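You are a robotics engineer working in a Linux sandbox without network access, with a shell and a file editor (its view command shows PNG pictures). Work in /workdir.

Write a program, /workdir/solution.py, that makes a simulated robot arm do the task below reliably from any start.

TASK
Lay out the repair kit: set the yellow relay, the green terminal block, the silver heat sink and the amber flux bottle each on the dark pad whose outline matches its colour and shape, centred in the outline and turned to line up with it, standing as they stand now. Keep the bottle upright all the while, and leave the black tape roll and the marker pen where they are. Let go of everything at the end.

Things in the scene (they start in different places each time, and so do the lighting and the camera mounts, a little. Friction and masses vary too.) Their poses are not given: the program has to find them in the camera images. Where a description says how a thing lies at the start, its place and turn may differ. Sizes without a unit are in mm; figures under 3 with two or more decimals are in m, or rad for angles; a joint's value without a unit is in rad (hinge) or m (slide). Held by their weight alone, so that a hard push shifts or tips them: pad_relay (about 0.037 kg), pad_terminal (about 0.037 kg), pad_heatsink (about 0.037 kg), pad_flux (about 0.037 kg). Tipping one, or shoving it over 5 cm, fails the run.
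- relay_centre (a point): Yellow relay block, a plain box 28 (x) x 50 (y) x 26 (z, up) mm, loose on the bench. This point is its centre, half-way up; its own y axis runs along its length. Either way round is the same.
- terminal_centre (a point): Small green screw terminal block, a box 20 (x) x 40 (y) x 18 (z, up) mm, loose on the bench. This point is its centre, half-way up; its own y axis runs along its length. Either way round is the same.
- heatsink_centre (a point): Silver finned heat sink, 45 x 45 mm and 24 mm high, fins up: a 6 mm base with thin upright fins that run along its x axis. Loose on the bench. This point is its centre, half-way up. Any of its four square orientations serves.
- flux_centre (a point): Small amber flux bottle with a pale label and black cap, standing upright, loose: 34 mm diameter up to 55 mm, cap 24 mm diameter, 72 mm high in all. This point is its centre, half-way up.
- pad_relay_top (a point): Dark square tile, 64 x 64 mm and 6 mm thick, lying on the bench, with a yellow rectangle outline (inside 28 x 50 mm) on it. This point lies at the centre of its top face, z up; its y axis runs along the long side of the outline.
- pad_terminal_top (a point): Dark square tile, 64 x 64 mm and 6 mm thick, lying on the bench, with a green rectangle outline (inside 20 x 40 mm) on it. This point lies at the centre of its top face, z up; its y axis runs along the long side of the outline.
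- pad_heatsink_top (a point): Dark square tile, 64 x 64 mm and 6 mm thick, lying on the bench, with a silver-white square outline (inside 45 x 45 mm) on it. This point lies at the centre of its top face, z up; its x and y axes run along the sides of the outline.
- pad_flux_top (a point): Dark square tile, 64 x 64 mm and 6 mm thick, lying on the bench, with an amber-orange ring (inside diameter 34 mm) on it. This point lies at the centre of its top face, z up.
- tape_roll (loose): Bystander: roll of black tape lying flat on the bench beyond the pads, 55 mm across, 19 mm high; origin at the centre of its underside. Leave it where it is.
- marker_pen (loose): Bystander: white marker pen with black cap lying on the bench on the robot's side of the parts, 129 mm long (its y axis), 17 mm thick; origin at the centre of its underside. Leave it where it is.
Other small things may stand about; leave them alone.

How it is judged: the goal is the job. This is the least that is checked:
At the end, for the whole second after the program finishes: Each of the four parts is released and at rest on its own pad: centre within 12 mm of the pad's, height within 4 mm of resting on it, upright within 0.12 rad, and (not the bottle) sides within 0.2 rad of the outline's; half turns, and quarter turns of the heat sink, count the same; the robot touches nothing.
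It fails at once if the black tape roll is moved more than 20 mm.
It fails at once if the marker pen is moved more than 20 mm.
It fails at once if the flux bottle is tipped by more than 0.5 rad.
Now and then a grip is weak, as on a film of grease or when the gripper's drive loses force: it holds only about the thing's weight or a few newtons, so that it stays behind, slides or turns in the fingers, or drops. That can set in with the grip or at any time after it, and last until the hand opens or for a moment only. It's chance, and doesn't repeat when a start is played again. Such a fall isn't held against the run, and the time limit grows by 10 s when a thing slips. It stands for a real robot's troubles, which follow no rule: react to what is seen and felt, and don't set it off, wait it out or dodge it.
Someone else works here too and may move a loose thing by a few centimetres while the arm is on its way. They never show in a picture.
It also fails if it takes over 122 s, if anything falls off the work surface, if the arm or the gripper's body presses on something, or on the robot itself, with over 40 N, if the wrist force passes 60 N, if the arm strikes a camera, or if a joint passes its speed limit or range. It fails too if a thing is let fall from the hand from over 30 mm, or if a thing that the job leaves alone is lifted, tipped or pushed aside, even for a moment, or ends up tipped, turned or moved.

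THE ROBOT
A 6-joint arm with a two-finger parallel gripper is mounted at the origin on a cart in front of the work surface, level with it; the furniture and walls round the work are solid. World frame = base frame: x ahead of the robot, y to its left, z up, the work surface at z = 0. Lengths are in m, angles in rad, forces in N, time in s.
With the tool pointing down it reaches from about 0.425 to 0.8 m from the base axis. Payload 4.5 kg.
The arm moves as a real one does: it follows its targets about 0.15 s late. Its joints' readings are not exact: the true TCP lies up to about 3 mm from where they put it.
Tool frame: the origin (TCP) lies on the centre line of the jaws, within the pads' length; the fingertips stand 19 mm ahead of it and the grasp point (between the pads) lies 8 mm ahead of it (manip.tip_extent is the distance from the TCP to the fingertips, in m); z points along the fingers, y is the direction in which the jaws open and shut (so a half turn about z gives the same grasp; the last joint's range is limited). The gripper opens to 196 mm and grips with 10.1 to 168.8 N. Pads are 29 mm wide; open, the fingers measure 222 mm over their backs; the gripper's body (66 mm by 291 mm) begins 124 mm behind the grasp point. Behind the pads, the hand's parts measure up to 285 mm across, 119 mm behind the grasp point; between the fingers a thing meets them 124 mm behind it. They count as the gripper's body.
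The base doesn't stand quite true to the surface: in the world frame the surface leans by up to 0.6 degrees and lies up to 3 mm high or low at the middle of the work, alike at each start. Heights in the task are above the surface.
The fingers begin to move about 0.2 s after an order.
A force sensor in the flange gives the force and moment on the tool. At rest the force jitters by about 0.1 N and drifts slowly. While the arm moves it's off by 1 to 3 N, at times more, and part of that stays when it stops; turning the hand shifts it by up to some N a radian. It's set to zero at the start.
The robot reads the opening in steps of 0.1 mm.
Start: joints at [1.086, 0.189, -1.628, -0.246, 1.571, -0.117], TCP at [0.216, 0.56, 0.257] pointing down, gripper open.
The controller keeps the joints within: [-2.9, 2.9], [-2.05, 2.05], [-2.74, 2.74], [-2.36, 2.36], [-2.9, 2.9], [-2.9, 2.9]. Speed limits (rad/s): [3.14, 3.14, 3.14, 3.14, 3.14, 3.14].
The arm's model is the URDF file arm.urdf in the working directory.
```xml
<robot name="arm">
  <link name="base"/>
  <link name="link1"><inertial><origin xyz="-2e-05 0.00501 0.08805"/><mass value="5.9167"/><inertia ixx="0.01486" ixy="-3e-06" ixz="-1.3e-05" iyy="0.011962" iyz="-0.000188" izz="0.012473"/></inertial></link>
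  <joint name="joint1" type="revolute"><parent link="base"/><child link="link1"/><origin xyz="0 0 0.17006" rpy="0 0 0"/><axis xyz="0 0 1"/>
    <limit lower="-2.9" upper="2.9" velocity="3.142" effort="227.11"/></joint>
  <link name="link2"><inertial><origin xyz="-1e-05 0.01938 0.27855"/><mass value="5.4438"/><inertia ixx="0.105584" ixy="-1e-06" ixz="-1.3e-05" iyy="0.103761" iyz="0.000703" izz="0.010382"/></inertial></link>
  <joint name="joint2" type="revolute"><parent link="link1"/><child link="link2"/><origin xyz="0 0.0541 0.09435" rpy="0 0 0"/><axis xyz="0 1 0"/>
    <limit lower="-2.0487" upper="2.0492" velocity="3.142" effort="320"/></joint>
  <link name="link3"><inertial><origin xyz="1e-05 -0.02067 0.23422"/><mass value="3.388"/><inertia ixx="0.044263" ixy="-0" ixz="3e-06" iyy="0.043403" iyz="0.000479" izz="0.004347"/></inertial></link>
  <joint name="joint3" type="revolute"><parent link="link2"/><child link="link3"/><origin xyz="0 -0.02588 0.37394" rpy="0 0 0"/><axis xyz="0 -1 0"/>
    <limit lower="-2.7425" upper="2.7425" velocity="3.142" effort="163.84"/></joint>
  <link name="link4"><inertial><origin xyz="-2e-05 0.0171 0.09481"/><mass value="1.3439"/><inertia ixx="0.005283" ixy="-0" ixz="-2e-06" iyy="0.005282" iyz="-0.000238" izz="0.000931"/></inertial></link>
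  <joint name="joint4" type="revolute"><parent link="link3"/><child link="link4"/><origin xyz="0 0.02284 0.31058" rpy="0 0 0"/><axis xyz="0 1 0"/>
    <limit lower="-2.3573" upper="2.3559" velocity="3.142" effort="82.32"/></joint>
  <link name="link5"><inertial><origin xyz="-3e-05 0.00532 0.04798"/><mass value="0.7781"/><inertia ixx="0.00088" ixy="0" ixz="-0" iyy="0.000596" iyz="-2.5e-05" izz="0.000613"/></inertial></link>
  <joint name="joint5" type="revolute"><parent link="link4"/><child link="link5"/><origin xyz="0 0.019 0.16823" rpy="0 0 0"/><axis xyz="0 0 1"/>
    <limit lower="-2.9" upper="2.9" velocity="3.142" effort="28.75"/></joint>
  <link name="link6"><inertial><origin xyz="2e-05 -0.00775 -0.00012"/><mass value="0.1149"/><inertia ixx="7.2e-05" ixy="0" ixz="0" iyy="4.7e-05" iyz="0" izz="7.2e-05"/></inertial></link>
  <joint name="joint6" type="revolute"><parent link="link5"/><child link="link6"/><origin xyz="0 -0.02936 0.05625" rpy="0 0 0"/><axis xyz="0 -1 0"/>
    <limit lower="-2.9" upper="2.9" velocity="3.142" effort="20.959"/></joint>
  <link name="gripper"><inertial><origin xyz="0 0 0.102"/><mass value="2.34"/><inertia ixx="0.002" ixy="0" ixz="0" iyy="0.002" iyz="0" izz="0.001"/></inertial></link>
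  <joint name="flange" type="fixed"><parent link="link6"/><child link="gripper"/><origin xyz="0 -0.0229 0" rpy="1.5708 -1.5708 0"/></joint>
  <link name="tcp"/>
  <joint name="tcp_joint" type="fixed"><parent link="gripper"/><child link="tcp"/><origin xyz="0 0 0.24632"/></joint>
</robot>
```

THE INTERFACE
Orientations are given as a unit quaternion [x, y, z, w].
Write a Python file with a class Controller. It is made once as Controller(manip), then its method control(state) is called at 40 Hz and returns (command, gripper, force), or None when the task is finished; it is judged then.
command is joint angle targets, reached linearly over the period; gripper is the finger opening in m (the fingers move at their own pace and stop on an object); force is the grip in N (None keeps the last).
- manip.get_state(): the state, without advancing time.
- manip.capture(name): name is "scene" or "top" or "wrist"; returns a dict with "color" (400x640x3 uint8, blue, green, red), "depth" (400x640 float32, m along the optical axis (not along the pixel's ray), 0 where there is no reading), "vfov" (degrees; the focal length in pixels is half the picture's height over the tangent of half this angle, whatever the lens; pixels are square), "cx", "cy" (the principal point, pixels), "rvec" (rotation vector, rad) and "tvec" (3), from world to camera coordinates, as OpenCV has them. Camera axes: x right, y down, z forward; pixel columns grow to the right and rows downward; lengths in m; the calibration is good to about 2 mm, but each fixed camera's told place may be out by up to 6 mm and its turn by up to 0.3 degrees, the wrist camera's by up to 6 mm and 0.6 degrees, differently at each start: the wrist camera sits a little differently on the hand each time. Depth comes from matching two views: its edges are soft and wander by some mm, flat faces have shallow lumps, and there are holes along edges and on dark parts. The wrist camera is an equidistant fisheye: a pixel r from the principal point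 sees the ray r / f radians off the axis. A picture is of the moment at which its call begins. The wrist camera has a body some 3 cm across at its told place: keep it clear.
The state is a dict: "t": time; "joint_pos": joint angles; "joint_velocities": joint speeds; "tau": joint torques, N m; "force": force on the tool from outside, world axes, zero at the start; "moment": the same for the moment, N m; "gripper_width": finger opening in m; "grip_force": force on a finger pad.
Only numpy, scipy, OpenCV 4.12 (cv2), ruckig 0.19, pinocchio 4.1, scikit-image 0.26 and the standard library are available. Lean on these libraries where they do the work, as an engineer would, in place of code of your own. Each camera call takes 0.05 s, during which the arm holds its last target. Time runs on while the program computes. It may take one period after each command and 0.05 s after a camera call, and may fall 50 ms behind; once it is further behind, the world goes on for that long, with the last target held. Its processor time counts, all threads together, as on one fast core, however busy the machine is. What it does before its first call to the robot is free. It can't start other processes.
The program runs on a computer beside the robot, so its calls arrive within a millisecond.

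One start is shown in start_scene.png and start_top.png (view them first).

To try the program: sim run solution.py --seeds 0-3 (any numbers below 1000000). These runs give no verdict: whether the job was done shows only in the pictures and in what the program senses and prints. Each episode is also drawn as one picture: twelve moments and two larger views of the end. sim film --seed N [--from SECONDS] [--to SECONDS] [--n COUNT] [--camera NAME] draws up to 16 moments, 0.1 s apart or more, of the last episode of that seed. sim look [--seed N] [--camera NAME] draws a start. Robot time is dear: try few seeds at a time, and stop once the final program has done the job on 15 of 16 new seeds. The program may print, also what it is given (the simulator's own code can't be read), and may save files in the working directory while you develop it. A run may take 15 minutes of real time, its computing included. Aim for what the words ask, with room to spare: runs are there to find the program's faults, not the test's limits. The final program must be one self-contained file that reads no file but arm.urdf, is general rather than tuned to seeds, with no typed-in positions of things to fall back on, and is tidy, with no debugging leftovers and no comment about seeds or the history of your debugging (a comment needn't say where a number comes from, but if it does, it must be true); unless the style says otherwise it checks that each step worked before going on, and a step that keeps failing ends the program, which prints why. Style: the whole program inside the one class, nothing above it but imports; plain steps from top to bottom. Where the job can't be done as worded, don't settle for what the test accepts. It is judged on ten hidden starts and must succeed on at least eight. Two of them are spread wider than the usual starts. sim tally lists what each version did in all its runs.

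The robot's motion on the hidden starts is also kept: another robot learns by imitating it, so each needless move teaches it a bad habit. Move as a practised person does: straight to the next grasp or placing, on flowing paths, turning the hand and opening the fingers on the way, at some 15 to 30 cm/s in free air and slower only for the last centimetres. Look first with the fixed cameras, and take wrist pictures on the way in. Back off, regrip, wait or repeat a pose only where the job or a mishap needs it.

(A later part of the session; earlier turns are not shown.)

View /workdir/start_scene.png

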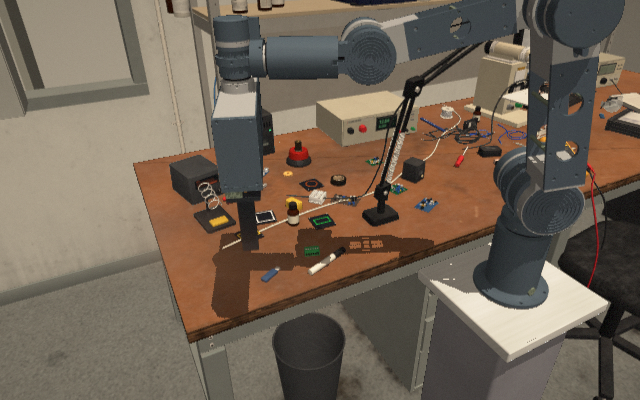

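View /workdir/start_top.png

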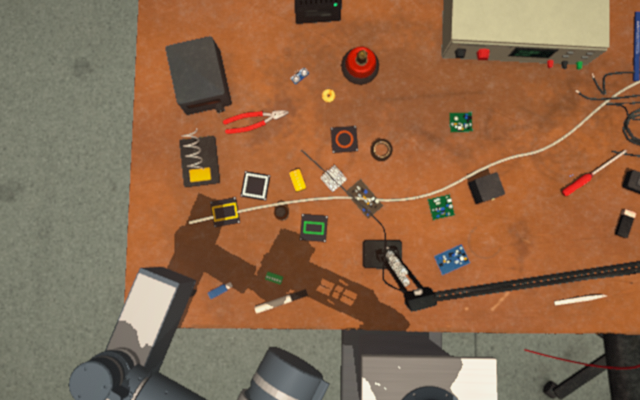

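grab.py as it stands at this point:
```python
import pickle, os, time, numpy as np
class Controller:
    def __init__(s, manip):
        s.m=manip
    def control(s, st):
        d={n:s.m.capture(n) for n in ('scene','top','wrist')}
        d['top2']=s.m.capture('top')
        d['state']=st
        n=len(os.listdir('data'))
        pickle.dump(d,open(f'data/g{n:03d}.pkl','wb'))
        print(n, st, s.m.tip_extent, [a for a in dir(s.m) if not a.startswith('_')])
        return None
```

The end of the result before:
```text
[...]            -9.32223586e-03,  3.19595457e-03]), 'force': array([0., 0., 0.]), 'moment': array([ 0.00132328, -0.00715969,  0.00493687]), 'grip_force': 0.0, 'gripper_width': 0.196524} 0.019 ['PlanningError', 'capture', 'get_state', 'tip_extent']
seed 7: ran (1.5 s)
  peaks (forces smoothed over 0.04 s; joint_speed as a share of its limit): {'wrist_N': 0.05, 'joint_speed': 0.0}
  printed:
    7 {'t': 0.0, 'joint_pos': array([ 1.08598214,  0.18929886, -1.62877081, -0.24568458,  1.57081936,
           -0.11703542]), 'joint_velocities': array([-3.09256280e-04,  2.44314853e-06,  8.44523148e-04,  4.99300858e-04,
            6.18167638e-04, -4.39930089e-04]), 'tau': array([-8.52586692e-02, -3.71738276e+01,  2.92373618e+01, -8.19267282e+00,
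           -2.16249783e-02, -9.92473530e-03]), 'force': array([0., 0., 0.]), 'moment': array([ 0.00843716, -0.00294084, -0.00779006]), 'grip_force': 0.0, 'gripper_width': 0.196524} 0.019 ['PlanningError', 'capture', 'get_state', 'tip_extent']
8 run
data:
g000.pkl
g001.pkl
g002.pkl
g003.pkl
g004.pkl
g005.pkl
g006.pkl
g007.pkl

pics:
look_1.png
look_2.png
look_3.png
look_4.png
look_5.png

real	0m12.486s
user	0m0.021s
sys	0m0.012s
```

```bash
cd /workdir; cat > u.py <<'E'
import pickle,numpy as np,cv2,pinocchio as pin
np.set_printoptions(precision=4,suppress=True,linewidth=160)
model=pin.buildModelFromUrdf('arm.urdf');data=model.createData();TCP=model.getFrameId('tcp')
def fk(q):
    pin.framesForwardKinematics(model,data,np.array(q));return data.oMf[TCP].homogeneous.copy()
def load(i): return pickle.load(open(f'data/g{i:03d}.pkl','rb'))
def pose(c):
    R=cv2.Rodrigues(np.array(c['rvec'],float))[0];t=np.array(c['tvec']).ravel()
    T=np.eye(4);T[:3,:3]=R.T;T[:3,3]=-R.T@t;return T
def cloud(c,fish=False):
    f=200/np.tan(np.radians(c['vfov'])/2)
    v,u=np.mgrid[:400,:640];x=(u-c['cx'])/f;y=(v-c['cy'])/f
    if fish:
        r=np.hypot(x,y)+1e-9;k=np.tan(np.minimum(r,1.5))/r;x=x*k;y=y*k
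    P=np.dstack([x,y,np.ones_like(x)])*c['depth'][...,None]
    T=pose(c);return P@T[:3,:3].T+T[:3,3]
E
python3 -c "
from u import *
for i in range(3):
  d=load(i)
  for n in ('scene','top','wrist'):
    c=d[n];print(n,c['vfov'],c['cx'],c['cy'],pose(c)[:3,3],pose(c)[:3,2],(c['depth']>0).mean(), list(c))
  T=fk(d['state']['joint_pos']);print(T);print(np.linalg.inv(T)@pose(d['wrist']))
d=load(0)
out=[]
for n in ('top','scene','wrist'):
  P=cloud(d[n],n=='wrist');z=P[...,2]
  h=cv2.applyColorMap(np.clip((z+.01)/.09*255,0,255).astype('u1'),cv2.COLORMAP_TURBO);h[d[n]['depth']==0]=0
  out.append(np.hstack([d[n]['color'],h]))
cv2.imwrite('m.png',np.vstack(out))
"
```

View /workdir/m.png

```text
scene 48.84819294108911 321.5545355945753 194.21916153887568 [-0.534   0.7573  0.7333] [ 0.7684 -0.3834 -0.5124] 0.90735546875 ['color', 'depth', 'vfov', 'cx', 'cy', 'rvec', 'tvec']
top 38.71660545609278 316.7999395296033 200.01003561048776 [0.4094 0.2833 1.3626] [ 0.0894 -0.0042 -0.996 ] 0.94640234375 ['color', 'depth', 'vfov', 'cx', 'cy', 'rvec', 'tvec']
wrist 65.70646984690485 319.4709075107031 199.50524119605404 [0.2272 0.6358 0.483 ] [-0.0768 -0.1975 -0.9773] 0.9430703125 ['color', 'depth', 'vfov', 'cx', 'cy', 'rvec', 'tvec']
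[[ 0.3595  0.9331 -0.0007  0.2155]
 [ 0.9331 -0.3595 -0.0014  0.5595]
 [-0.0016 -0.0002 -1.      0.2567]
 [ 0.      0.      0.      1.    ]]
[[-0.0013 -0.9776 -0.2103  0.075 ]
 [ 1.     -0.0012 -0.0005 -0.0165]
 [ 0.0002 -0.2103  0.9776 -0.2264]
 [ 0.      0.      0.      1.    ]]
scene 48.84819294108911 321.5545355945753 194.21916153887568 [-0.5387  0.757   0.7419] [ 0.7713 -0.3747 -0.5145] 0.9043203125 ['color', 'depth', 'vfov', 'cx', 'cy', 'rvec', 'tvec']
top 38.71660545609278 316.7999395296033 200.01003561048776 [0.3955 0.2651 1.3871] [ 0.0864  0.0001 -0.9963] 0.945265625 ['color', 'depth', 'vfov', 'cx', 'cy', 'rvec', 'tvec']
wrist 65.70646984690485 319.4709075107031 199.50524119605404 [0.2273 0.6358 0.483 ] [-0.0768 -0.1975 -0.9773] 0.9440390625 ['color', 'depth', 'vfov', 'cx', 'cy', 'rvec', 'tvec']
[[ 0.3596  0.9331 -0.0007  0.2155]
 [ 0.9331 -0.3596 -0.0015  0.5595]
 [-0.0016 -0.0002 -1.      0.2567]
 [ 0.      0.      0.      1.    ]]
[[-0.0013 -0.9776 -0.2103  0.075 ]
 [ 1.     -0.0012 -0.0005 -0.0165]
 [ 0.0003 -0.2103  0.9776 -0.2264]
 [ 0.      0.      0.      1.    ]]
scene 48.84819294108911 321.5545355945753 194.21916153887568 [-0.5291  0.7687  0.7461] [ 0.7775 -0.3684 -0.5097] 0.9065703125 ['color', 'depth', 'vfov', 'cx', 'cy', 'rvec', 'tvec']
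top 38.71660545609278 316.7999395296033 200.01003561048776 [0.4107 0.2647 1.382 ] [ 0.0725 -0.0002 -0.9974] 0.94680859375 ['color', 'depth', 'vfov', 'cx', 'cy', 'rvec', 'tvec']
wrist 65.70646984690485 319.4709075107031 199.50524119605404 [0.2272 0.6358 0.483 ] [-0.0768 -0.1975 -0.9773] 0.93476171875 ['color', 'depth', 'vfov', 'cx', 'cy', 'rvec', 'tvec']
[[ 0.3595  0.9331 -0.0008  0.2155]
 [ 0.9331 -0.3595 -0.0014  0.5595]
 [-0.0016 -0.0003 -1.      0.2567]
 [ 0.      0.      0.      1.    ]]
[[-0.0013 -0.9776 -0.2103  0.075 ]
 [ 1.     -0.0012 -0.0004 -0.0165]
 [ 0.0002 -0.2103  0.9776 -0.2264]
 [ 0.      0.      0.      1.    ]]
```

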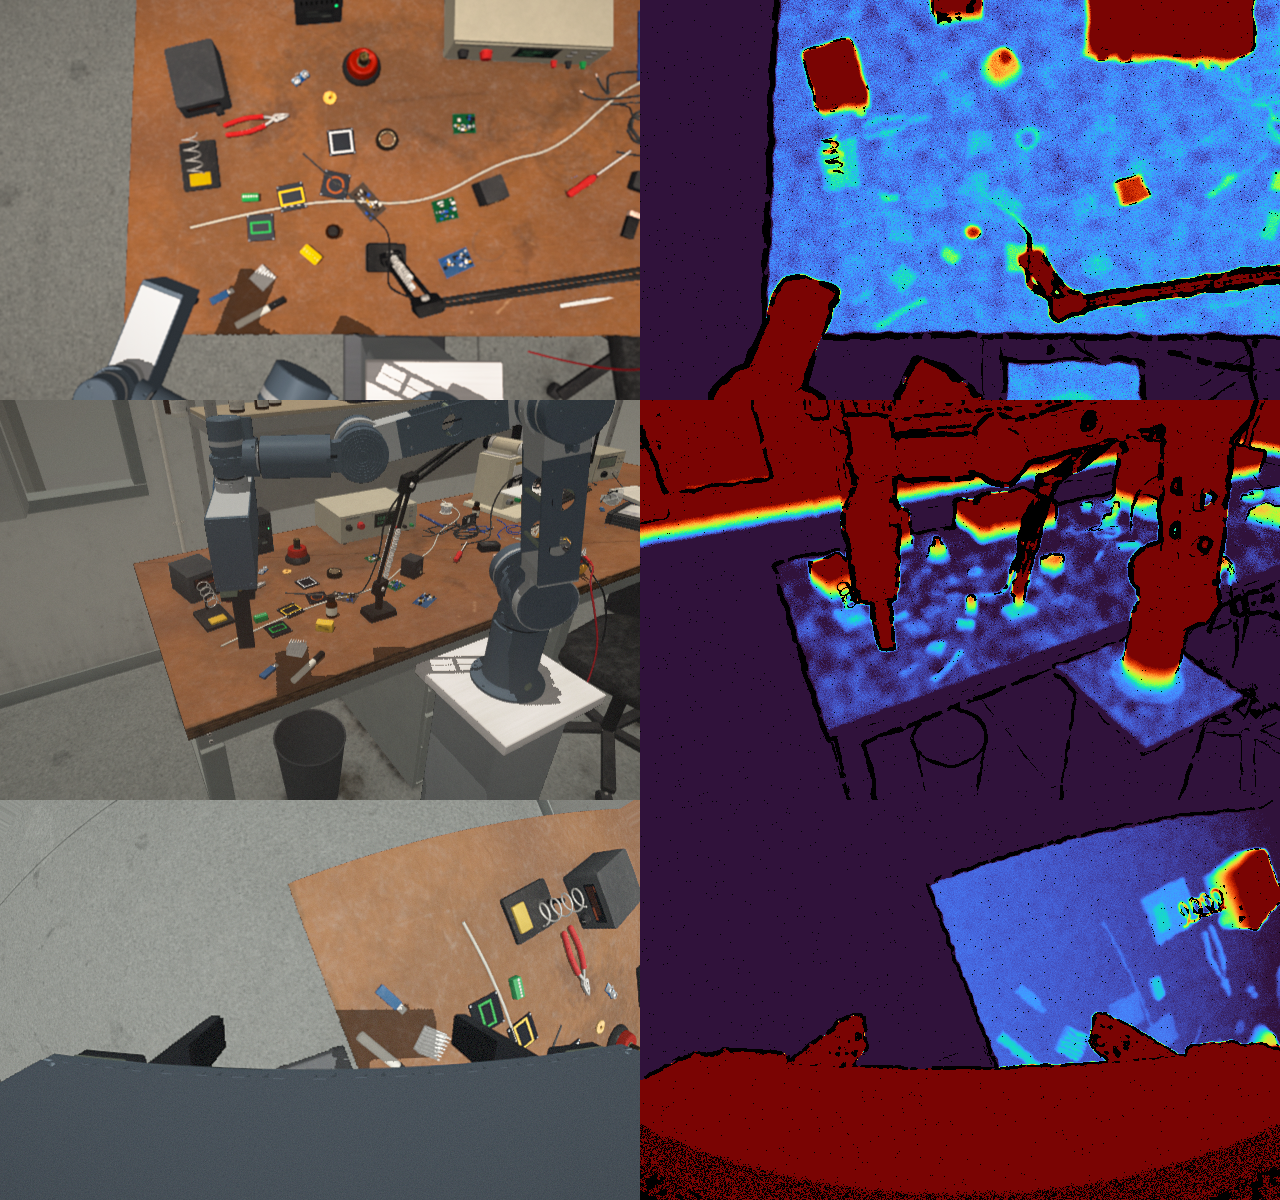

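```bash
cd /workdir; cat >> u.py <<'E'
def project(c,P,fish=False):
    T=pose(c);Q=(P-T[:3,3])@T[:3,:3];f=200/np.tan(np.radians(c['vfov'])/2)
    if fish:
        r=np.hypot(Q[...,0],Q[...,1])+1e-12;k=np.arctan2(r,Q[...,2])/r
    else:k=1/Q[...,2]
    return (c['cx']+f*k*Q[...,0]).astype('f4'),(c['cy']+f*k*Q[...,1]).astype('f4')
def ortho(c,z=0,fish=False,x=(.85,.2),y=(.7,.0),res=.001,grid=True):
    X,Y=np.meshgrid(np.arange(x[0],x[1],-res),np.arange(y[0],y[1],-res),indexing='ij')
    u,v=project(c,np.dstack([X,Y,X*0+z]),fish)
    im=cv2.remap(c['color'],u,v,cv2.INTER_CUBIC)
    if grid:
      for a in np.arange(0,1,.1):
        r=int((x[0]-a)/res);cc=int((y[0]-a)/res)
        cv2.line(im,(0,r),(12,r),(255,255,255));cv2.putText(im,f'{a:.1f}',(14,r+4),0,.4,(255,255,255))
        cv2.line(im,(cc,0),(cc,12),(255,255,255));cv2.putText(im,f'{a:.1f}',(cc-10,24),0,.4,(255,255,255))
    return im
def tile(ims,n):
    ims=list(ims)
    while len(ims)%n: ims.append(ims[0]*0)
    return np.vstack([np.hstack(ims[i:i+n]) for i in range(0,len(ims),n)])
E
python3 -c "
from u import *
cv2.imwrite('m.png',tile([ortho(load(i)['top'],.006,x=(.8,.2),y=(.65,.05)) for i in range(2,8)],3))
H=[]
for n in ('top','scene'):
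  h=np.zeros((300,300))
  for i in range(8):
    d=load(i);P=cloud(d[n])[d[n]['depth']>0]
    r=((.9-P[:,0])/.003).astype(int);c=((.7-P[:,1])/.003).astype(int);k=(r>=0)&(r<300)&(c>=0)&(c<300)
    np.maximum.at(h,(r[k],c[k]),P[k,2])
    if i==0 and n=='top':
      for z in np.arange(0.03,.7,.04):
        k=(abs(P[:,2]-z)<.02)&(P[:,1]<.25)&(P[:,1]>-.3)&(P[:,0]>.22)&(P[:,0]<.52)
        if k.sum(): print(round(z,2),k.sum(),P[k].min(0),P[k].max(0))
  im=cv2.resize(cv2.applyColorMap(np.clip(h/.5*255,0,255).astype('u1'),cv2.COLORMAP_TURBO),None,fx=3,fy=3,interpolation=0)
  for a in np.arange(-.2,1,.1):
        r=int((.9-a)*1000);cc=int((.7-a)*1000)
        cv2.line(im,(0,r),(900,r),(155,155,155));cv2.putText(im,f'{a:.1f}',(14,r+4),0,.4,(255,255,255))
        cv2.line(im,(cc,0),(cc,900),(155,155,155));cv2.putText(im,f'{a:.1f}',(cc-10,24),0,.4,(255,255,255))
  H.append(im)
cv2.imwrite('m2.png',np.hstack(H))
"
```

View /workdir/m.png

View /workdir/m2.png

```text
0.03 4992 [ 0.2214 -0.2994  0.01  ] [0.52   0.2493 0.05  ]
0.07 250 [ 0.2497 -0.2943  0.0502] [0.519  0.2499 0.0897]
0.11 174 [ 0.2879 -0.2505  0.0904] [0.4166 0.1381 0.13  ]
0.15 142 [ 0.2962 -0.2653  0.13  ] [0.4035 0.1341 0.1691]
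0.19 138 [ 0.3    -0.2763  0.1701] [0.3894 0.1297 0.2085]
0.23 128 [ 0.3077 -0.259   0.2101] [0.384  0.1279 0.2495]
0.27 176 [ 0.3116 -0.2922  0.2501] [0.3752 0.1194 0.29  ]
0.31 103 [ 0.315  -0.2786  0.2902] [0.367  0.1184 0.3297]
0.35 54 [ 0.3034 -0.2627  0.3302] [0.3669 0.1173 0.3696]
0.39 148 [ 0.299  -0.2399  0.3711] [0.3684 0.1178 0.4099]
0.43 793 [ 0.3017 -0.2209  0.41  ] [0.3722 0.1212 0.45  ]
0.47 656 [ 0.3359 -0.2026  0.45  ] [0.3792 0.0267 0.4899]
0.51 198 [ 0.3575 -0.2096  0.4901] [ 0.3806 -0.1135  0.5262]
```

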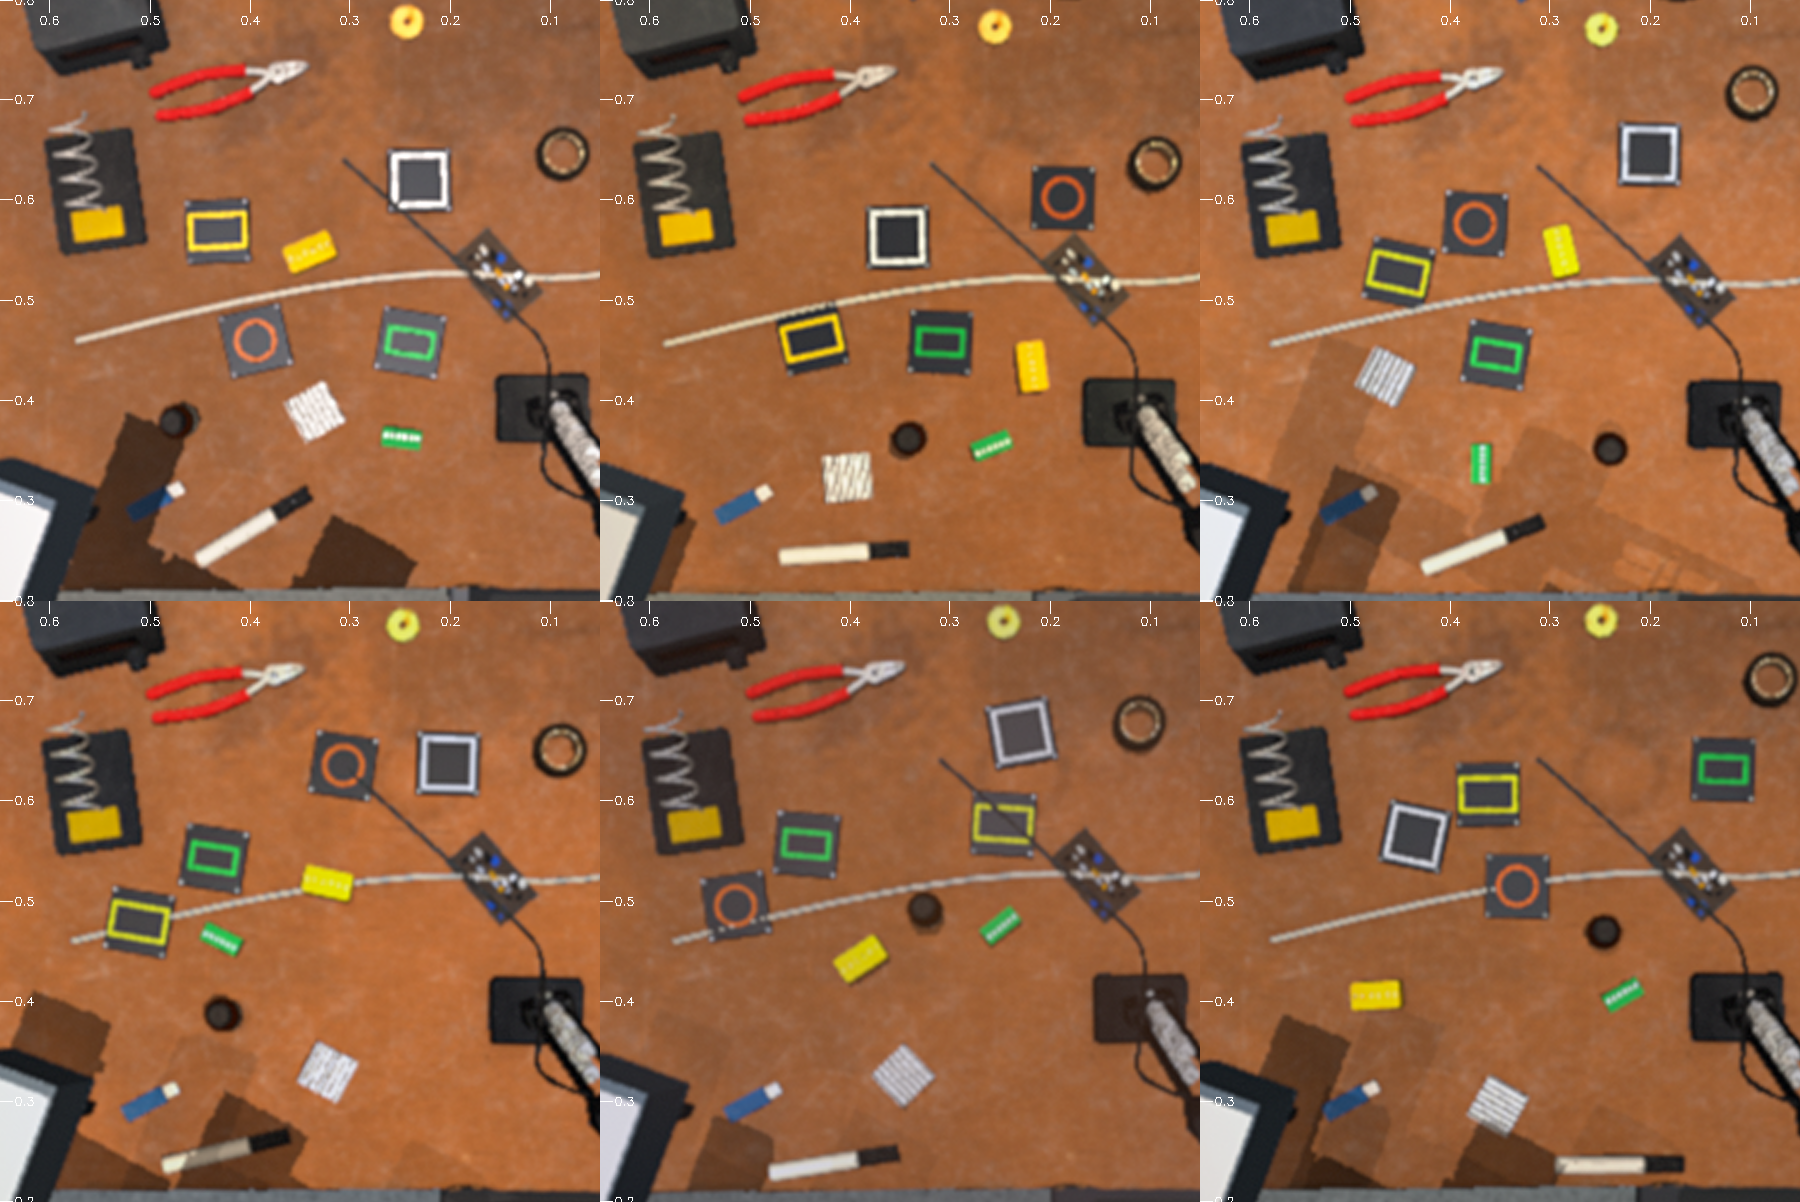

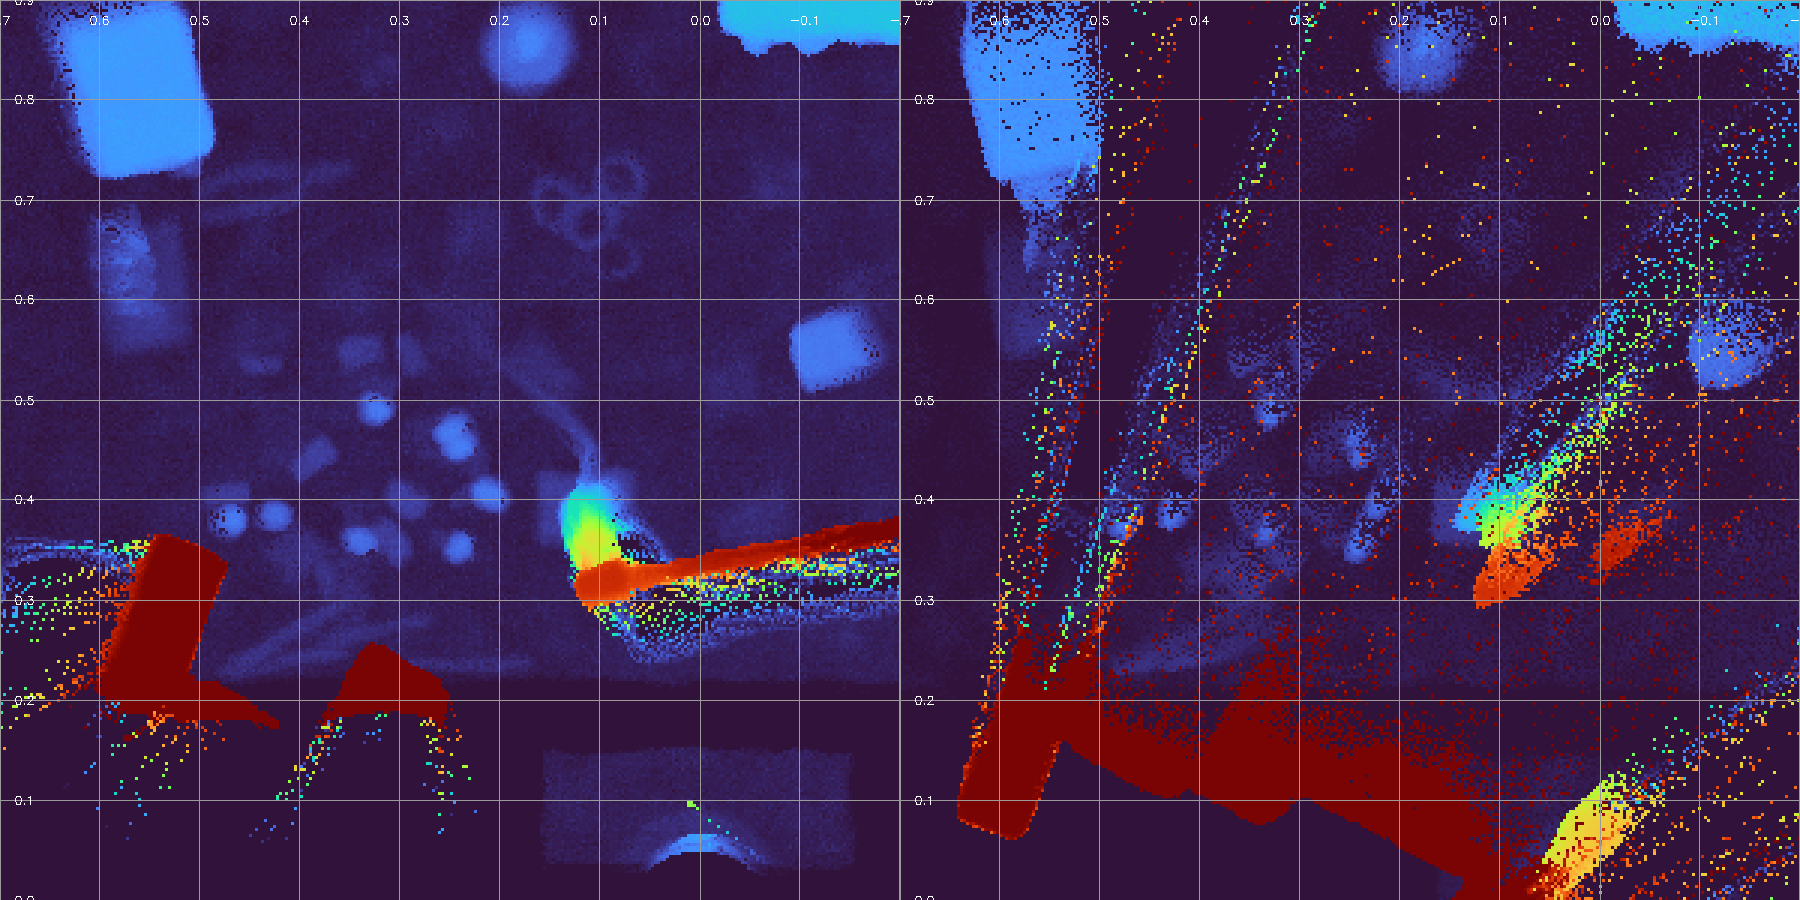

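```bash
cd /workdir; python3 -c "
from u import *
d=load(0);q=d['state']['joint_pos'];fk(q)
outs=[]
for n in ('scene','top'):
  im=cv2.resize(d[n]['color'],None,fx=2.5,fy=2.5,interpolation=cv2.INTER_CUBIC)
  for j in range(1,7):
    p=data.oMi[j].translation;print(j,p)
    u,v=project(d[n],p[None]);cv2.circle(im,(int(u[0]*2.5),int(v[0]*2.5)),4,(0,0,255),-1)
  outs.append(im)
cv2.imwrite('m.png',outs[0])
import matplotlib
" ; python3 -c "
from u import *
ims=[]
pts=[]
for i in range(8):
  d=load(i);fk(d['state']['joint_pos'])
  for n in ('scene','top'):
    z=d[n]['depth'];ok=(z>0)&(cv2.dilate(z,np.ones((3,3)))-cv2.erode(z,np.ones((3,3)))<.03)
    pts.append(cloud(d[n])[ok])
P=np.vstack(pts);q=d['state']['joint_pos'][0]
R=np.array([[np.cos(q),np.sin(q),0],[-np.sin(q),np.cos(q),0],[0,0,1]]);Q=P@R.T
Q=Q[(Q[:,2]>.12)&(abs(Q[:,1]-.05)<.2)&(Q[:,0]>-.2)&(Q[:,0]<.8)]
J=np.array([data.oMi[j].translation for j in range(1,7)])@R.T
def plot(Q,a,b,a0,b0,h,J=[]):
  im=np.full((h,1000,3),255,'u1')
  for t in np.arange(-.5,1,.05):
    cv2.line(im,(int((t-a0)*1000),0),(int((t-a0)*1000),h),(200,200,200));cv2.line(im,(0,int((b0-t)*1000)),(1000,int((b0-t)*1000)),(200,200,200))
    cv2.putText(im,f'{t:.2f}',(int((t-a0)*1000),10),0,.35,(255,0,0));cv2.putText(im,f'{t:.2f}',(0,int((b0-t)*1000)),0,.35,(255,0,0))
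  u=((Q[:,a]-a0)*1000).astype(int);v=((b0-Q[:,b])*1000).astype(int);k=(u>=0)&(u<1000)&(v>=0)&(v<h);im[v[k],u[k]]=0
  for p in J: cv2.circle(im,(int((p[a]-a0)*1000),int((b0-p[b])*1000)),4,(0,0,255),-1)
  return im
A=np.vstack([plot(Q,0,2,-.2,.8,750,J),plot(Q,0,1,-.2,.3,500,J)])
L=P[(P[:,2]>.02)&(P[:,0]>.25)&(P[:,0]<.55)&(P[:,1]<.2)&(P[:,1]>-.4)]
B=np.vstack([plot(L,1,2,-.5,.7,750),plot(L,0,2,0,.5,500)])
cv2.imwrite('m2.png',np.hstack([A,B]))
"
```

View /workdir/m.png

View /workdir/m2.png

```text
1 [0.     0.     0.1701]
2 [-0.0479  0.0252  0.2644]
3 [0.0078 0.0754 0.6317]
4 [0.128  0.3525 0.5557]
5 [0.1896 0.5102 0.5554]
6 [0.2157 0.5599 0.526 ]
1 [0.     0.     0.1701]
2 [-0.0479  0.0252  0.2644]
3 [0.0078 0.0754 0.6317]
4 [0.128  0.3525 0.5557]
5 [0.1896 0.5102 0.5554]
6 [0.2157 0.5599 0.526 ]
Traceback (most recent call last):
  File "<string>", line 12, in <module>
    import matplotlib
ModuleNotFoundError: No module named 'matplotlib'
```

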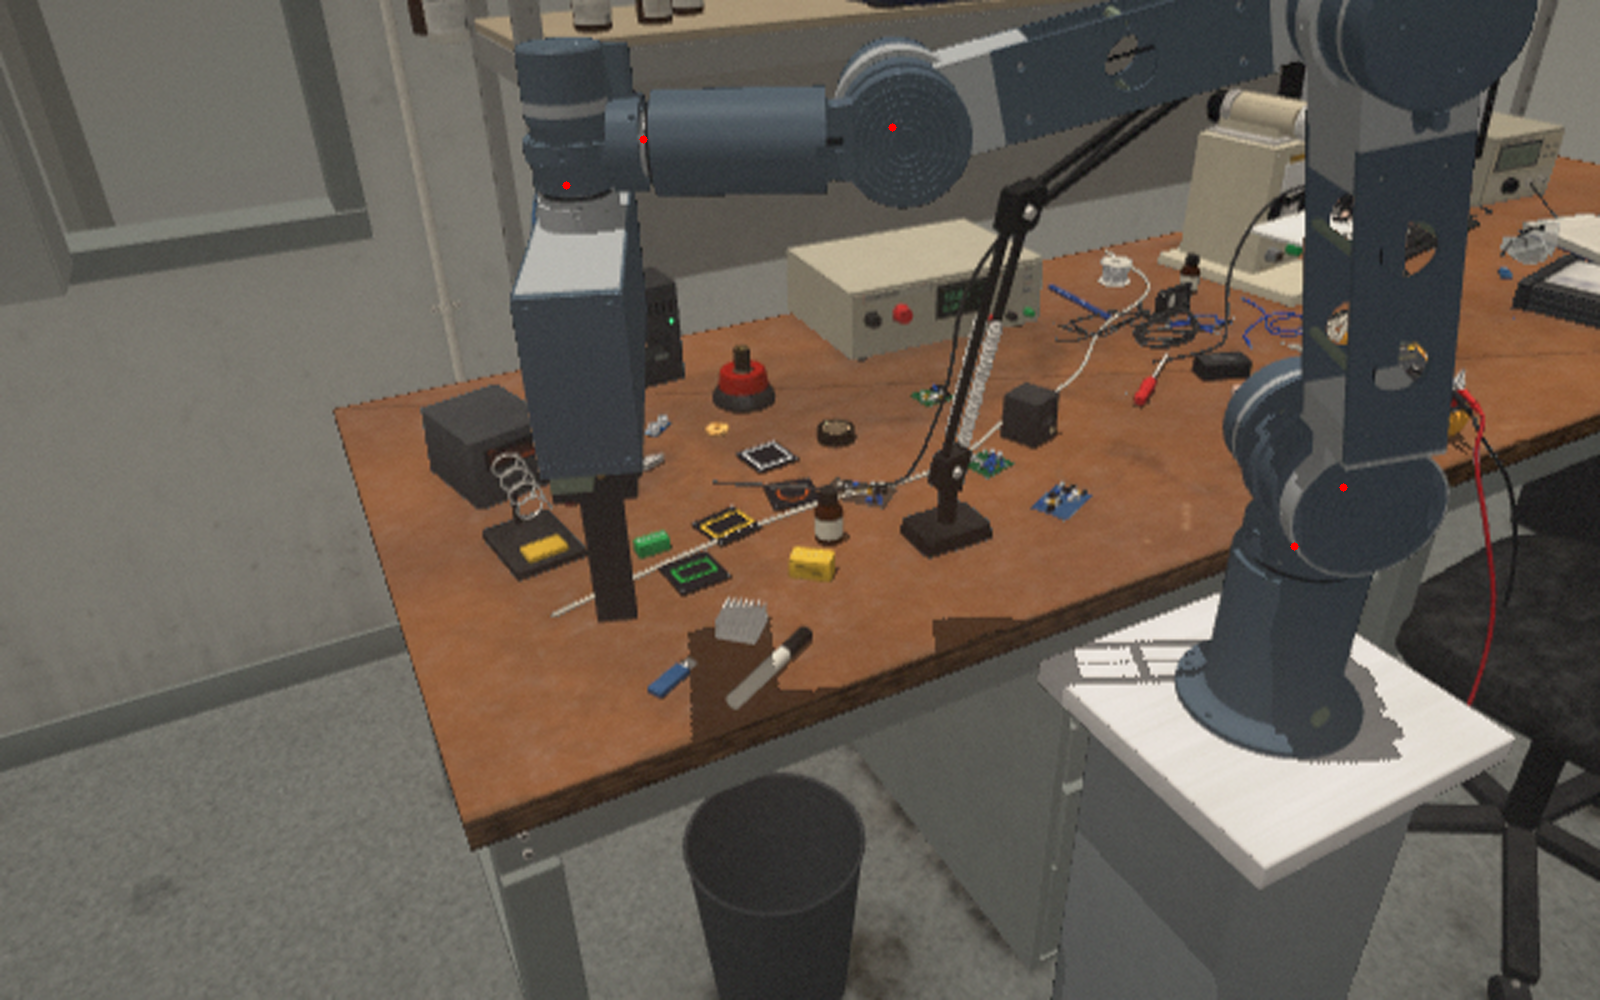

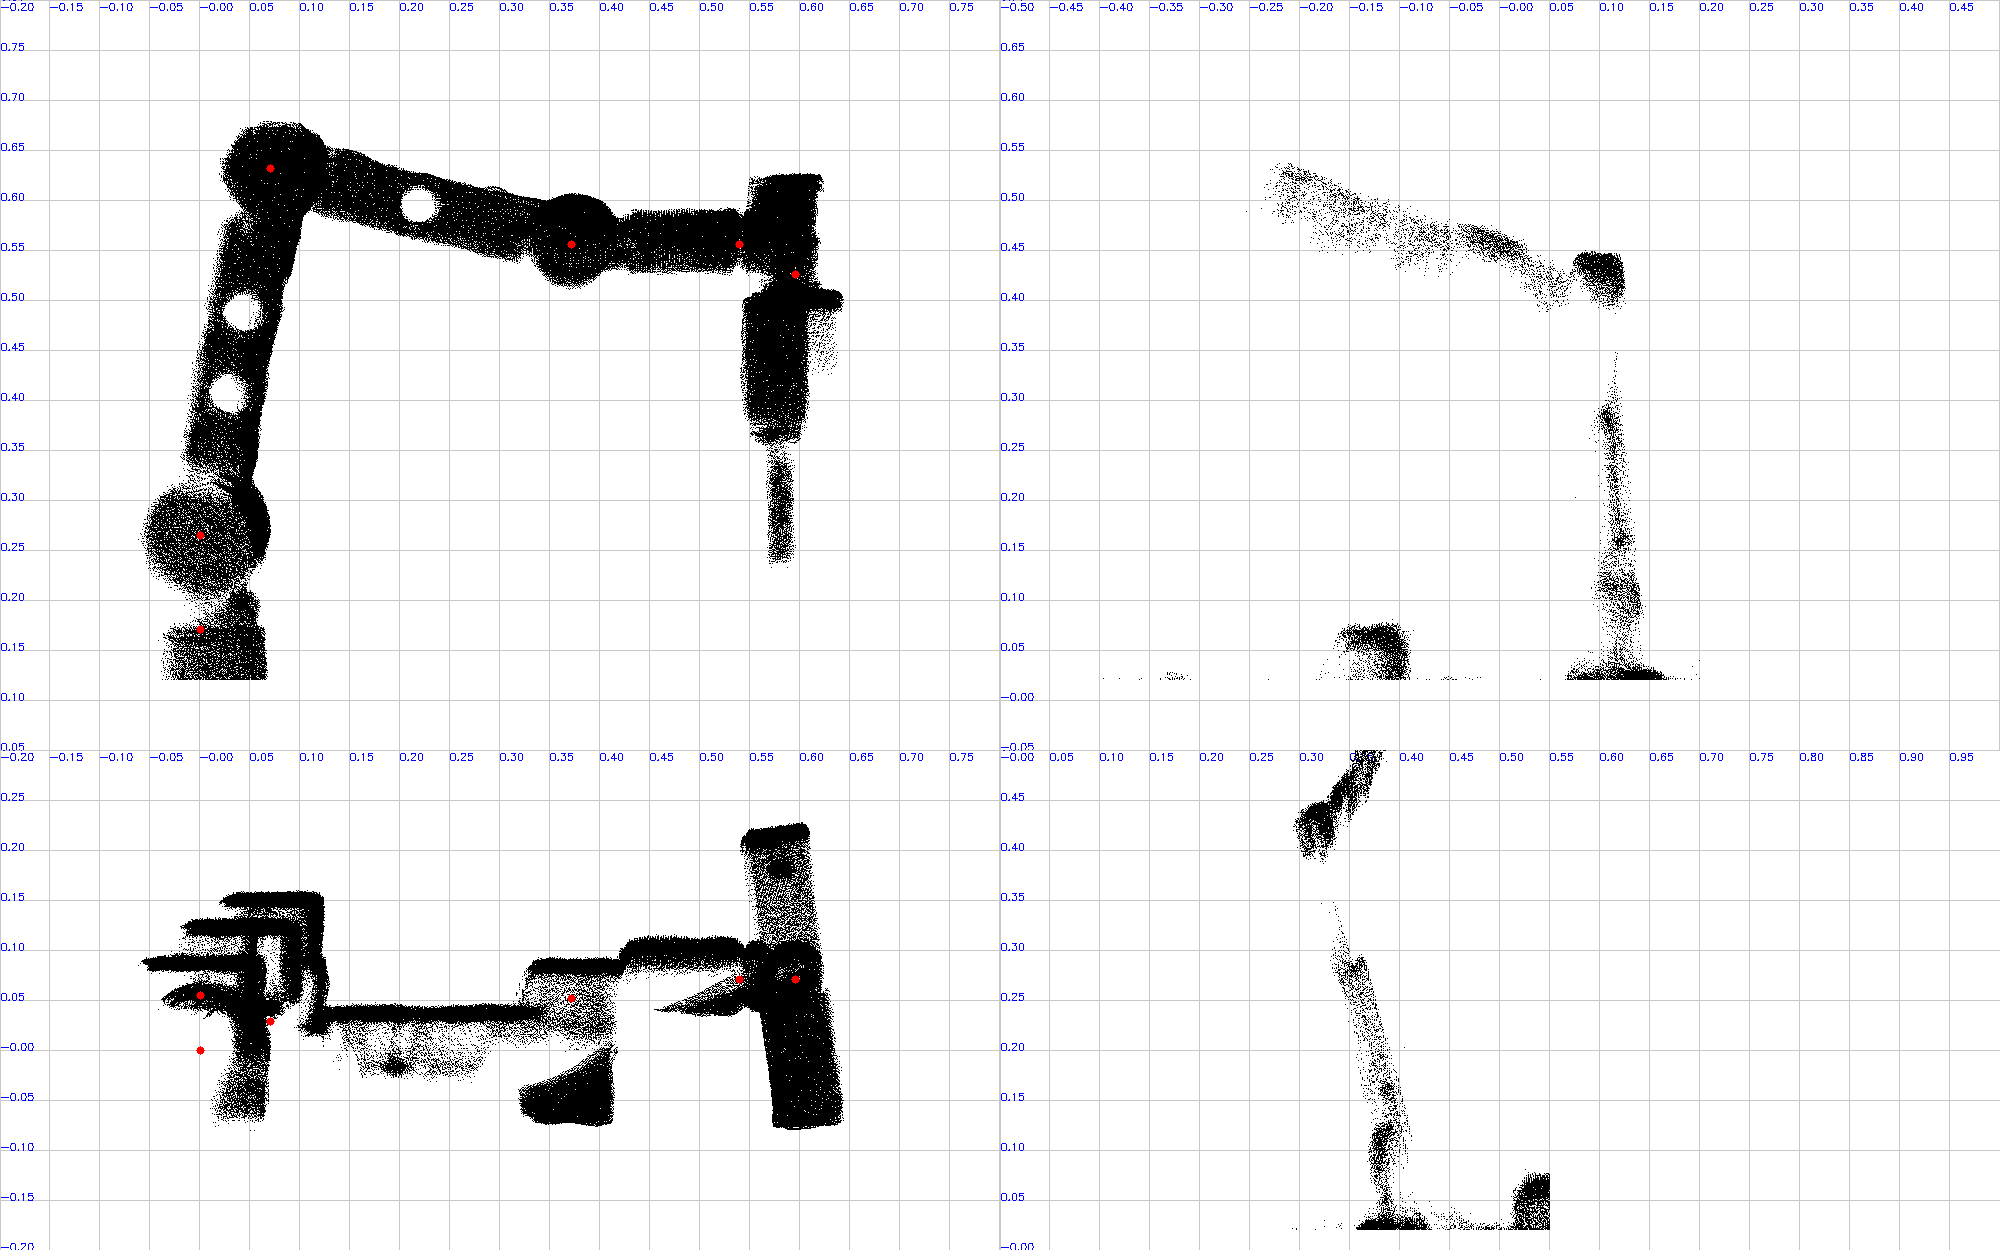

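```bash
cd /workdir; cat > kin.py <<'E'
from u import *
from scipy.spatial.transform import Rotation as Ro
from scipy.spatial import cKDTree
def ik(T):
    # analytic: joints 2,3,4 parallel
    R=T[:3,:3];p=T[:3,3];a=R[:,2]
    w=p-a*(0.24632+0.0229+0.02936)
    off=0.0541-0.02588+0.02284+0.019
    rr=np.hypot(w[0],w[1]);q1=np.arctan2(w[1],w[0])-np.arcsin(off/rr)
    er=np.array([np.cos(q1),np.sin(q1),0]);n=np.array([-er[1],er[0],0])
    d=np.cross(a,n);d/=np.linalg.norm(d)
    if d@er<0 and 0: d=-d
    j4=w-d*(0.16823+0.05625);r=j4@er;z=j4[2]-0.26441
    L1,L2=.37394,.31058
    c=(r*r+z*z-L1*L1-L2*L2)/(2*L1*L2)
    if abs(c)>.985:return None
    b=np.arccos(c);q2=np.arctan2(r,z)-np.arctan2(L2*np.sin(b),L1+L2*np.cos(b));q3=-b
    q4=np.arctan2(d@er,d[2])-q2-b
    e=np.cross(n,d)
    q5=np.arctan2(a@e,-(a@n))
    q=np.array([q1,q2,q3,q4,q5,0.]);R0=fk(q)[:3,:3];M=R0.T@R
    q[5]=np.arctan2(M[1,0],M[0,0]);return q
def seg(a,b,r,n): return [(*(np.array(a)+(np.array(b)-np.array(a))*t),r) for t in np.linspace(0,1,n)]
S={2:seg((0,.04,.1),(0,.04,.37),.05,6),3:seg((0,-.025,0),(0,-.025,.31),.043,10)+seg((0,-.075,.31058),(0,.035,.31058),.05,5)+seg((0,-.07,0),(0,.1,0),.055,5),
4:seg((0,.019,.05),(0,.019,.22),.036,7),5:seg((0,-.04,.056),(0,.05,.056),.042,4)}
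G=np.array(sum([seg((0,-.118,z),(0,.118,z),.045,7) for z in(-.14,-.18,-.22)],[])+[(.075,-.0165,-.226,.025)])
def spheres(q):
    T=fk(q);o=[]
    for j,s in S.items():
        s=np.array(s);M=data.oMi[j].homogeneous;o.append(np.c_[s[:,:3]@M[:3,:3].T+M[:3,3],s[:,3]])
    o.append(np.c_[G[:,:3]@T[:3,:3].T+T[:3,3],G[:,3]]);return np.vstack(o)
def hand(p,yaw,tilt):
    T=np.eye(4);T[:3,:3]=(Ro.from_euler('z',yaw)*Ro.from_euler('y',tilt)*Ro.from_euler('x',np.pi)).as_matrix();T[:3,3]=p;return T
if __name__=='__main__':
  q=np.array([1.086, 0.189, -1.628, -0.246, 1.571, -0.117]);print(ik(fk(q)))
  q=np.array([.6, 0.3, -1.628, -0.446, 1.2, 1.117]);print(ik(fk(q)))
  lamp=np.array(seg((.385,.115,.02),(.385,.115,.12),.022,8)+seg((.39,.115,.12),(.32,.105,.42),.02,30)+seg((.315,.10,.425),(.375,-.22,.52),.025,30))
  def clr(q):
    s=spheres(q);return (np.linalg.norm(s[:,None,:3]-lamp[None,:,:3],axis=2)-s[:,None,3]-lamp[None,:,3]).min()
  for p in [(.63,.127),(.68,.15),(.6,.19),(.64,.2),(.67,.23),(.52,.21),(.58,.25),(.46,.24),(.635,.31),(.56,.35),(.46,.31)]:
    for yaw in (75,90,105,135,180,0):
      row=[]
      for t in range(0,70,10):
        q=ik(hand((*p,.025),np.radians(yaw),np.radians(t)))
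        row.append('  --' if q is None else '%4d'%(clr(q)*1000))
      print(p,yaw,*row)
E
python3 kin.py
```

```bash
cd /workdir; sed -i 's/n=len(os.listdir(.data.))/n=int(abs(d["top"]["tvec"][0])*1e7)%10**7/; s/g{n:03d}/h{n}/; s/print(n, st.*/print(n)/' grab.py; sim run grab.py --seeds 8-31 | grep -v -e peaks -e printed | paste - - 
```

```text
[ 1.086  0.189 -1.628 -0.246  1.571 -0.117]
[ 0.6    0.3   -1.628 -0.446  1.2    1.117]
(0.63, 0.127) 75  -54  -50  -37  -23  -16  -29  -67
(0.63, 0.127) 90  -54  -56  -45  -42  -26  -13  -15
(0.63, 0.127) 105  -54  -55  -54  -54  -37  -19   -3
(0.63, 0.127) 135  -54  -42  -61  -40  -37  -64  -54
(0.63, 0.127) 180  -54  -56  -51  -42  -57  -52  -60
(0.63, 0.127) 0  -54  -44  -27  -34  -58   --   --
(0.68, 0.15) 75  -49  -34  -26  -22  -41  -64   --
(0.68, 0.15) 90  -49  -39  -33  -29  -21  -29  -62
(0.68, 0.15) 105  -49  -46  -43  -42  -30  -15  -19
(0.68, 0.15) 135  -49  -57  -51  -57  -56  -68  -54
(0.68, 0.15) 180  -49  -51  -62  -49  -65  -60  -66
(0.68, 0.15) 0  -49  -33  -29  -67   --   --   --
(0.6, 0.19) 75  -57  -53  -30  -11    2  -28  -52
(0.6, 0.19) 90  -57  -59  -43  -18    3   17  -15
(0.6, 0.19) 105  -57  -59  -48  -21   -2   17   26
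(0.6, 0.19) 135  -57  -54  -61  -46  -25  -23  -19
(0.6, 0.19) 180  -57  -56  -16  -35  -62  -64  -63
(0.6, 0.19) 0  -57  -41  -17  -21  -73   --   --
(0.64, 0.2) 75  -50  -36  -20   -9  -22  -67   --
(0.64, 0.2) 90  -50  -42  -31  -13    2  -14  -43
(0.64, 0.2) 105  -50  -47  -42  -21   -2   15    0
(0.64, 0.2) 135  -50  -53  -50  -54  -47  -35  -25
(0.64, 0.2) 180  -50  -48  -45  -43  -68  -63  -66
(0.64, 0.2) 0  -50  -29  -18  -58   --   --   --
(0.67, 0.23) 75  -39  -25  -13  -23  -64   --   --
(0.67, 0.23) 90  -39  -27  -20   -6  -20  -46  -32
(0.67, 0.23) 105  -39  -35  -25  -10    5   -8  -19
(0.67, 0.23) 135  -39  -50  -42  -24  -16  -34  -19
(0.67, 0.23) 180  -39  -58  -53  -50  -71  -59  -52
(0.67, 0.23) 0  -39  -23  -32  -67   --   --   --
(0.52, 0.21) 75  -42  -55  -32   -4   18   26  -20
(0.52, 0.21) 90  -42  -62  -42   -5   21   41   30
(0.52, 0.21) 105  -42  -51  -64  -35    0   37   62
(0.52, 0.21) 135  -42  -21  -14   -2   10   23   20
(0.52, 0.21) 180  -42    7   13  -37  -56  -62  -53
(0.52, 0.21) 0  -42  -54  -32  -13  -15  -74   --
(0.58, 0.25) 75  -57  -38   -8   12    7  -34   --
(0.58, 0.25) 90  -57  -40  -11   11   30   11  -11
(0.58, 0.25) 105  -57  -40  -14   10   31   44   29
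(0.58, 0.25) 135  -57  -46  -58  -32   -3   15   13
(0.58, 0.25) 180  -57  -54  -14  -25  -67  -57  -46
(0.58, 0.25) 0  -57  -37  -13  -14  -78   --   --
(0.46, 0.24) 75   -2  -45  -40   15   41   54   12
(0.46, 0.24) 90   -2  -33  -43   -2   45   68   55
(0.46, 0.24) 105   -2  -19  -27   -7   25   64   92
(0.46, 0.24) 135  -21   -1   20   41   59   75   74
(0.46, 0.24) 180   -2  -10  -41  -54  -46  -33  -20
(0.46, 0.24) 0   -2  -54  -52  -20   -6  -17  -72
(0.635, 0.31) 75  -32   -8    7  -23  -37   --   --
(0.635, 0.31) 90  -32   -8   10    4  -17  -13   --
(0.635, 0.31) 105  -32  -10    8   23   12    5    6
(0.635, 0.31) 135  -32  -20    0   19   15   10   17
(0.635, 0.31) 180  -32  -39  -47  -50  -61  -40  -26
(0.635, 0.31) 0  -32  -16  -19  -72   --   --   --
(0.56, 0.35) 75  -14   12   35   21   -7   --   --
(0.56, 0.35) 90  -14   13   38   43   23   14   --
(0.56, 0.35) 105  -14   13   37   60   50   41   39
(0.56, 0.35) 135  -14    6   21   44   59   58   62
(0.56, 0.35) 180  -14  -33  -28    4  -15   10   32
(0.56, 0.35) 0  -14   -8    0  -16  -62   --   --
(0.46, 0.31) 75  -39  -30   22   55   66   31   17
(0.46, 0.31) 90  -39  -30   13   60   82   66   46
(0.46, 0.31) 105  -39  -28    6   46   89   97   81
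(0.46, 0.31) 135  -39  -16   11   39   66   90  104
(0.46, 0.31) 180  -39    8   18   11    8   16   22
(0.46, 0.31) 0  -39  -46  -25   -6   -1  -35  -65
```

```text
seed 8: ran (1.5 s)	    2685939
seed 9: ran (1.5 s)	    2758336
seed 10: ran (1.5 s)	    2588367
seed 11: ran (1.5 s)	    2616178
seed 12: ran (1.5 s)	    2464191
seed 13: ran (1.5 s)	    2824256
seed 14: ran (1.5 s)	    2816521
seed 15: ran (1.5 s)	    2756550
seed 16: ran (1.5 s)	    2667615
seed 17: ran (1.5 s)	    2791236
seed 18: ran (1.5 s)	    2831253
seed 19: ran (1.5 s)	    2743749
seed 20: ran (1.5 s)	    2520357
seed 21: ran (1.5 s)	    2437709
seed 22: ran (1.5 s)	    2596651
seed 23: ran (1.5 s)	    2294410
seed 24: ran (1.5 s)	    2809619
seed 25: ran (1.5 s)	    2378453
seed 26: ran (1.5 s)	    2644270
seed 27: ran (1.5 s)	    2327998
seed 28: ran (1.5 s)	    2602020
seed 29: ran (1.5 s)	    2648701
seed 30: ran (1.5 s)	    2569563
seed 31: ran (1.5 s)	    2550786
24 run
```

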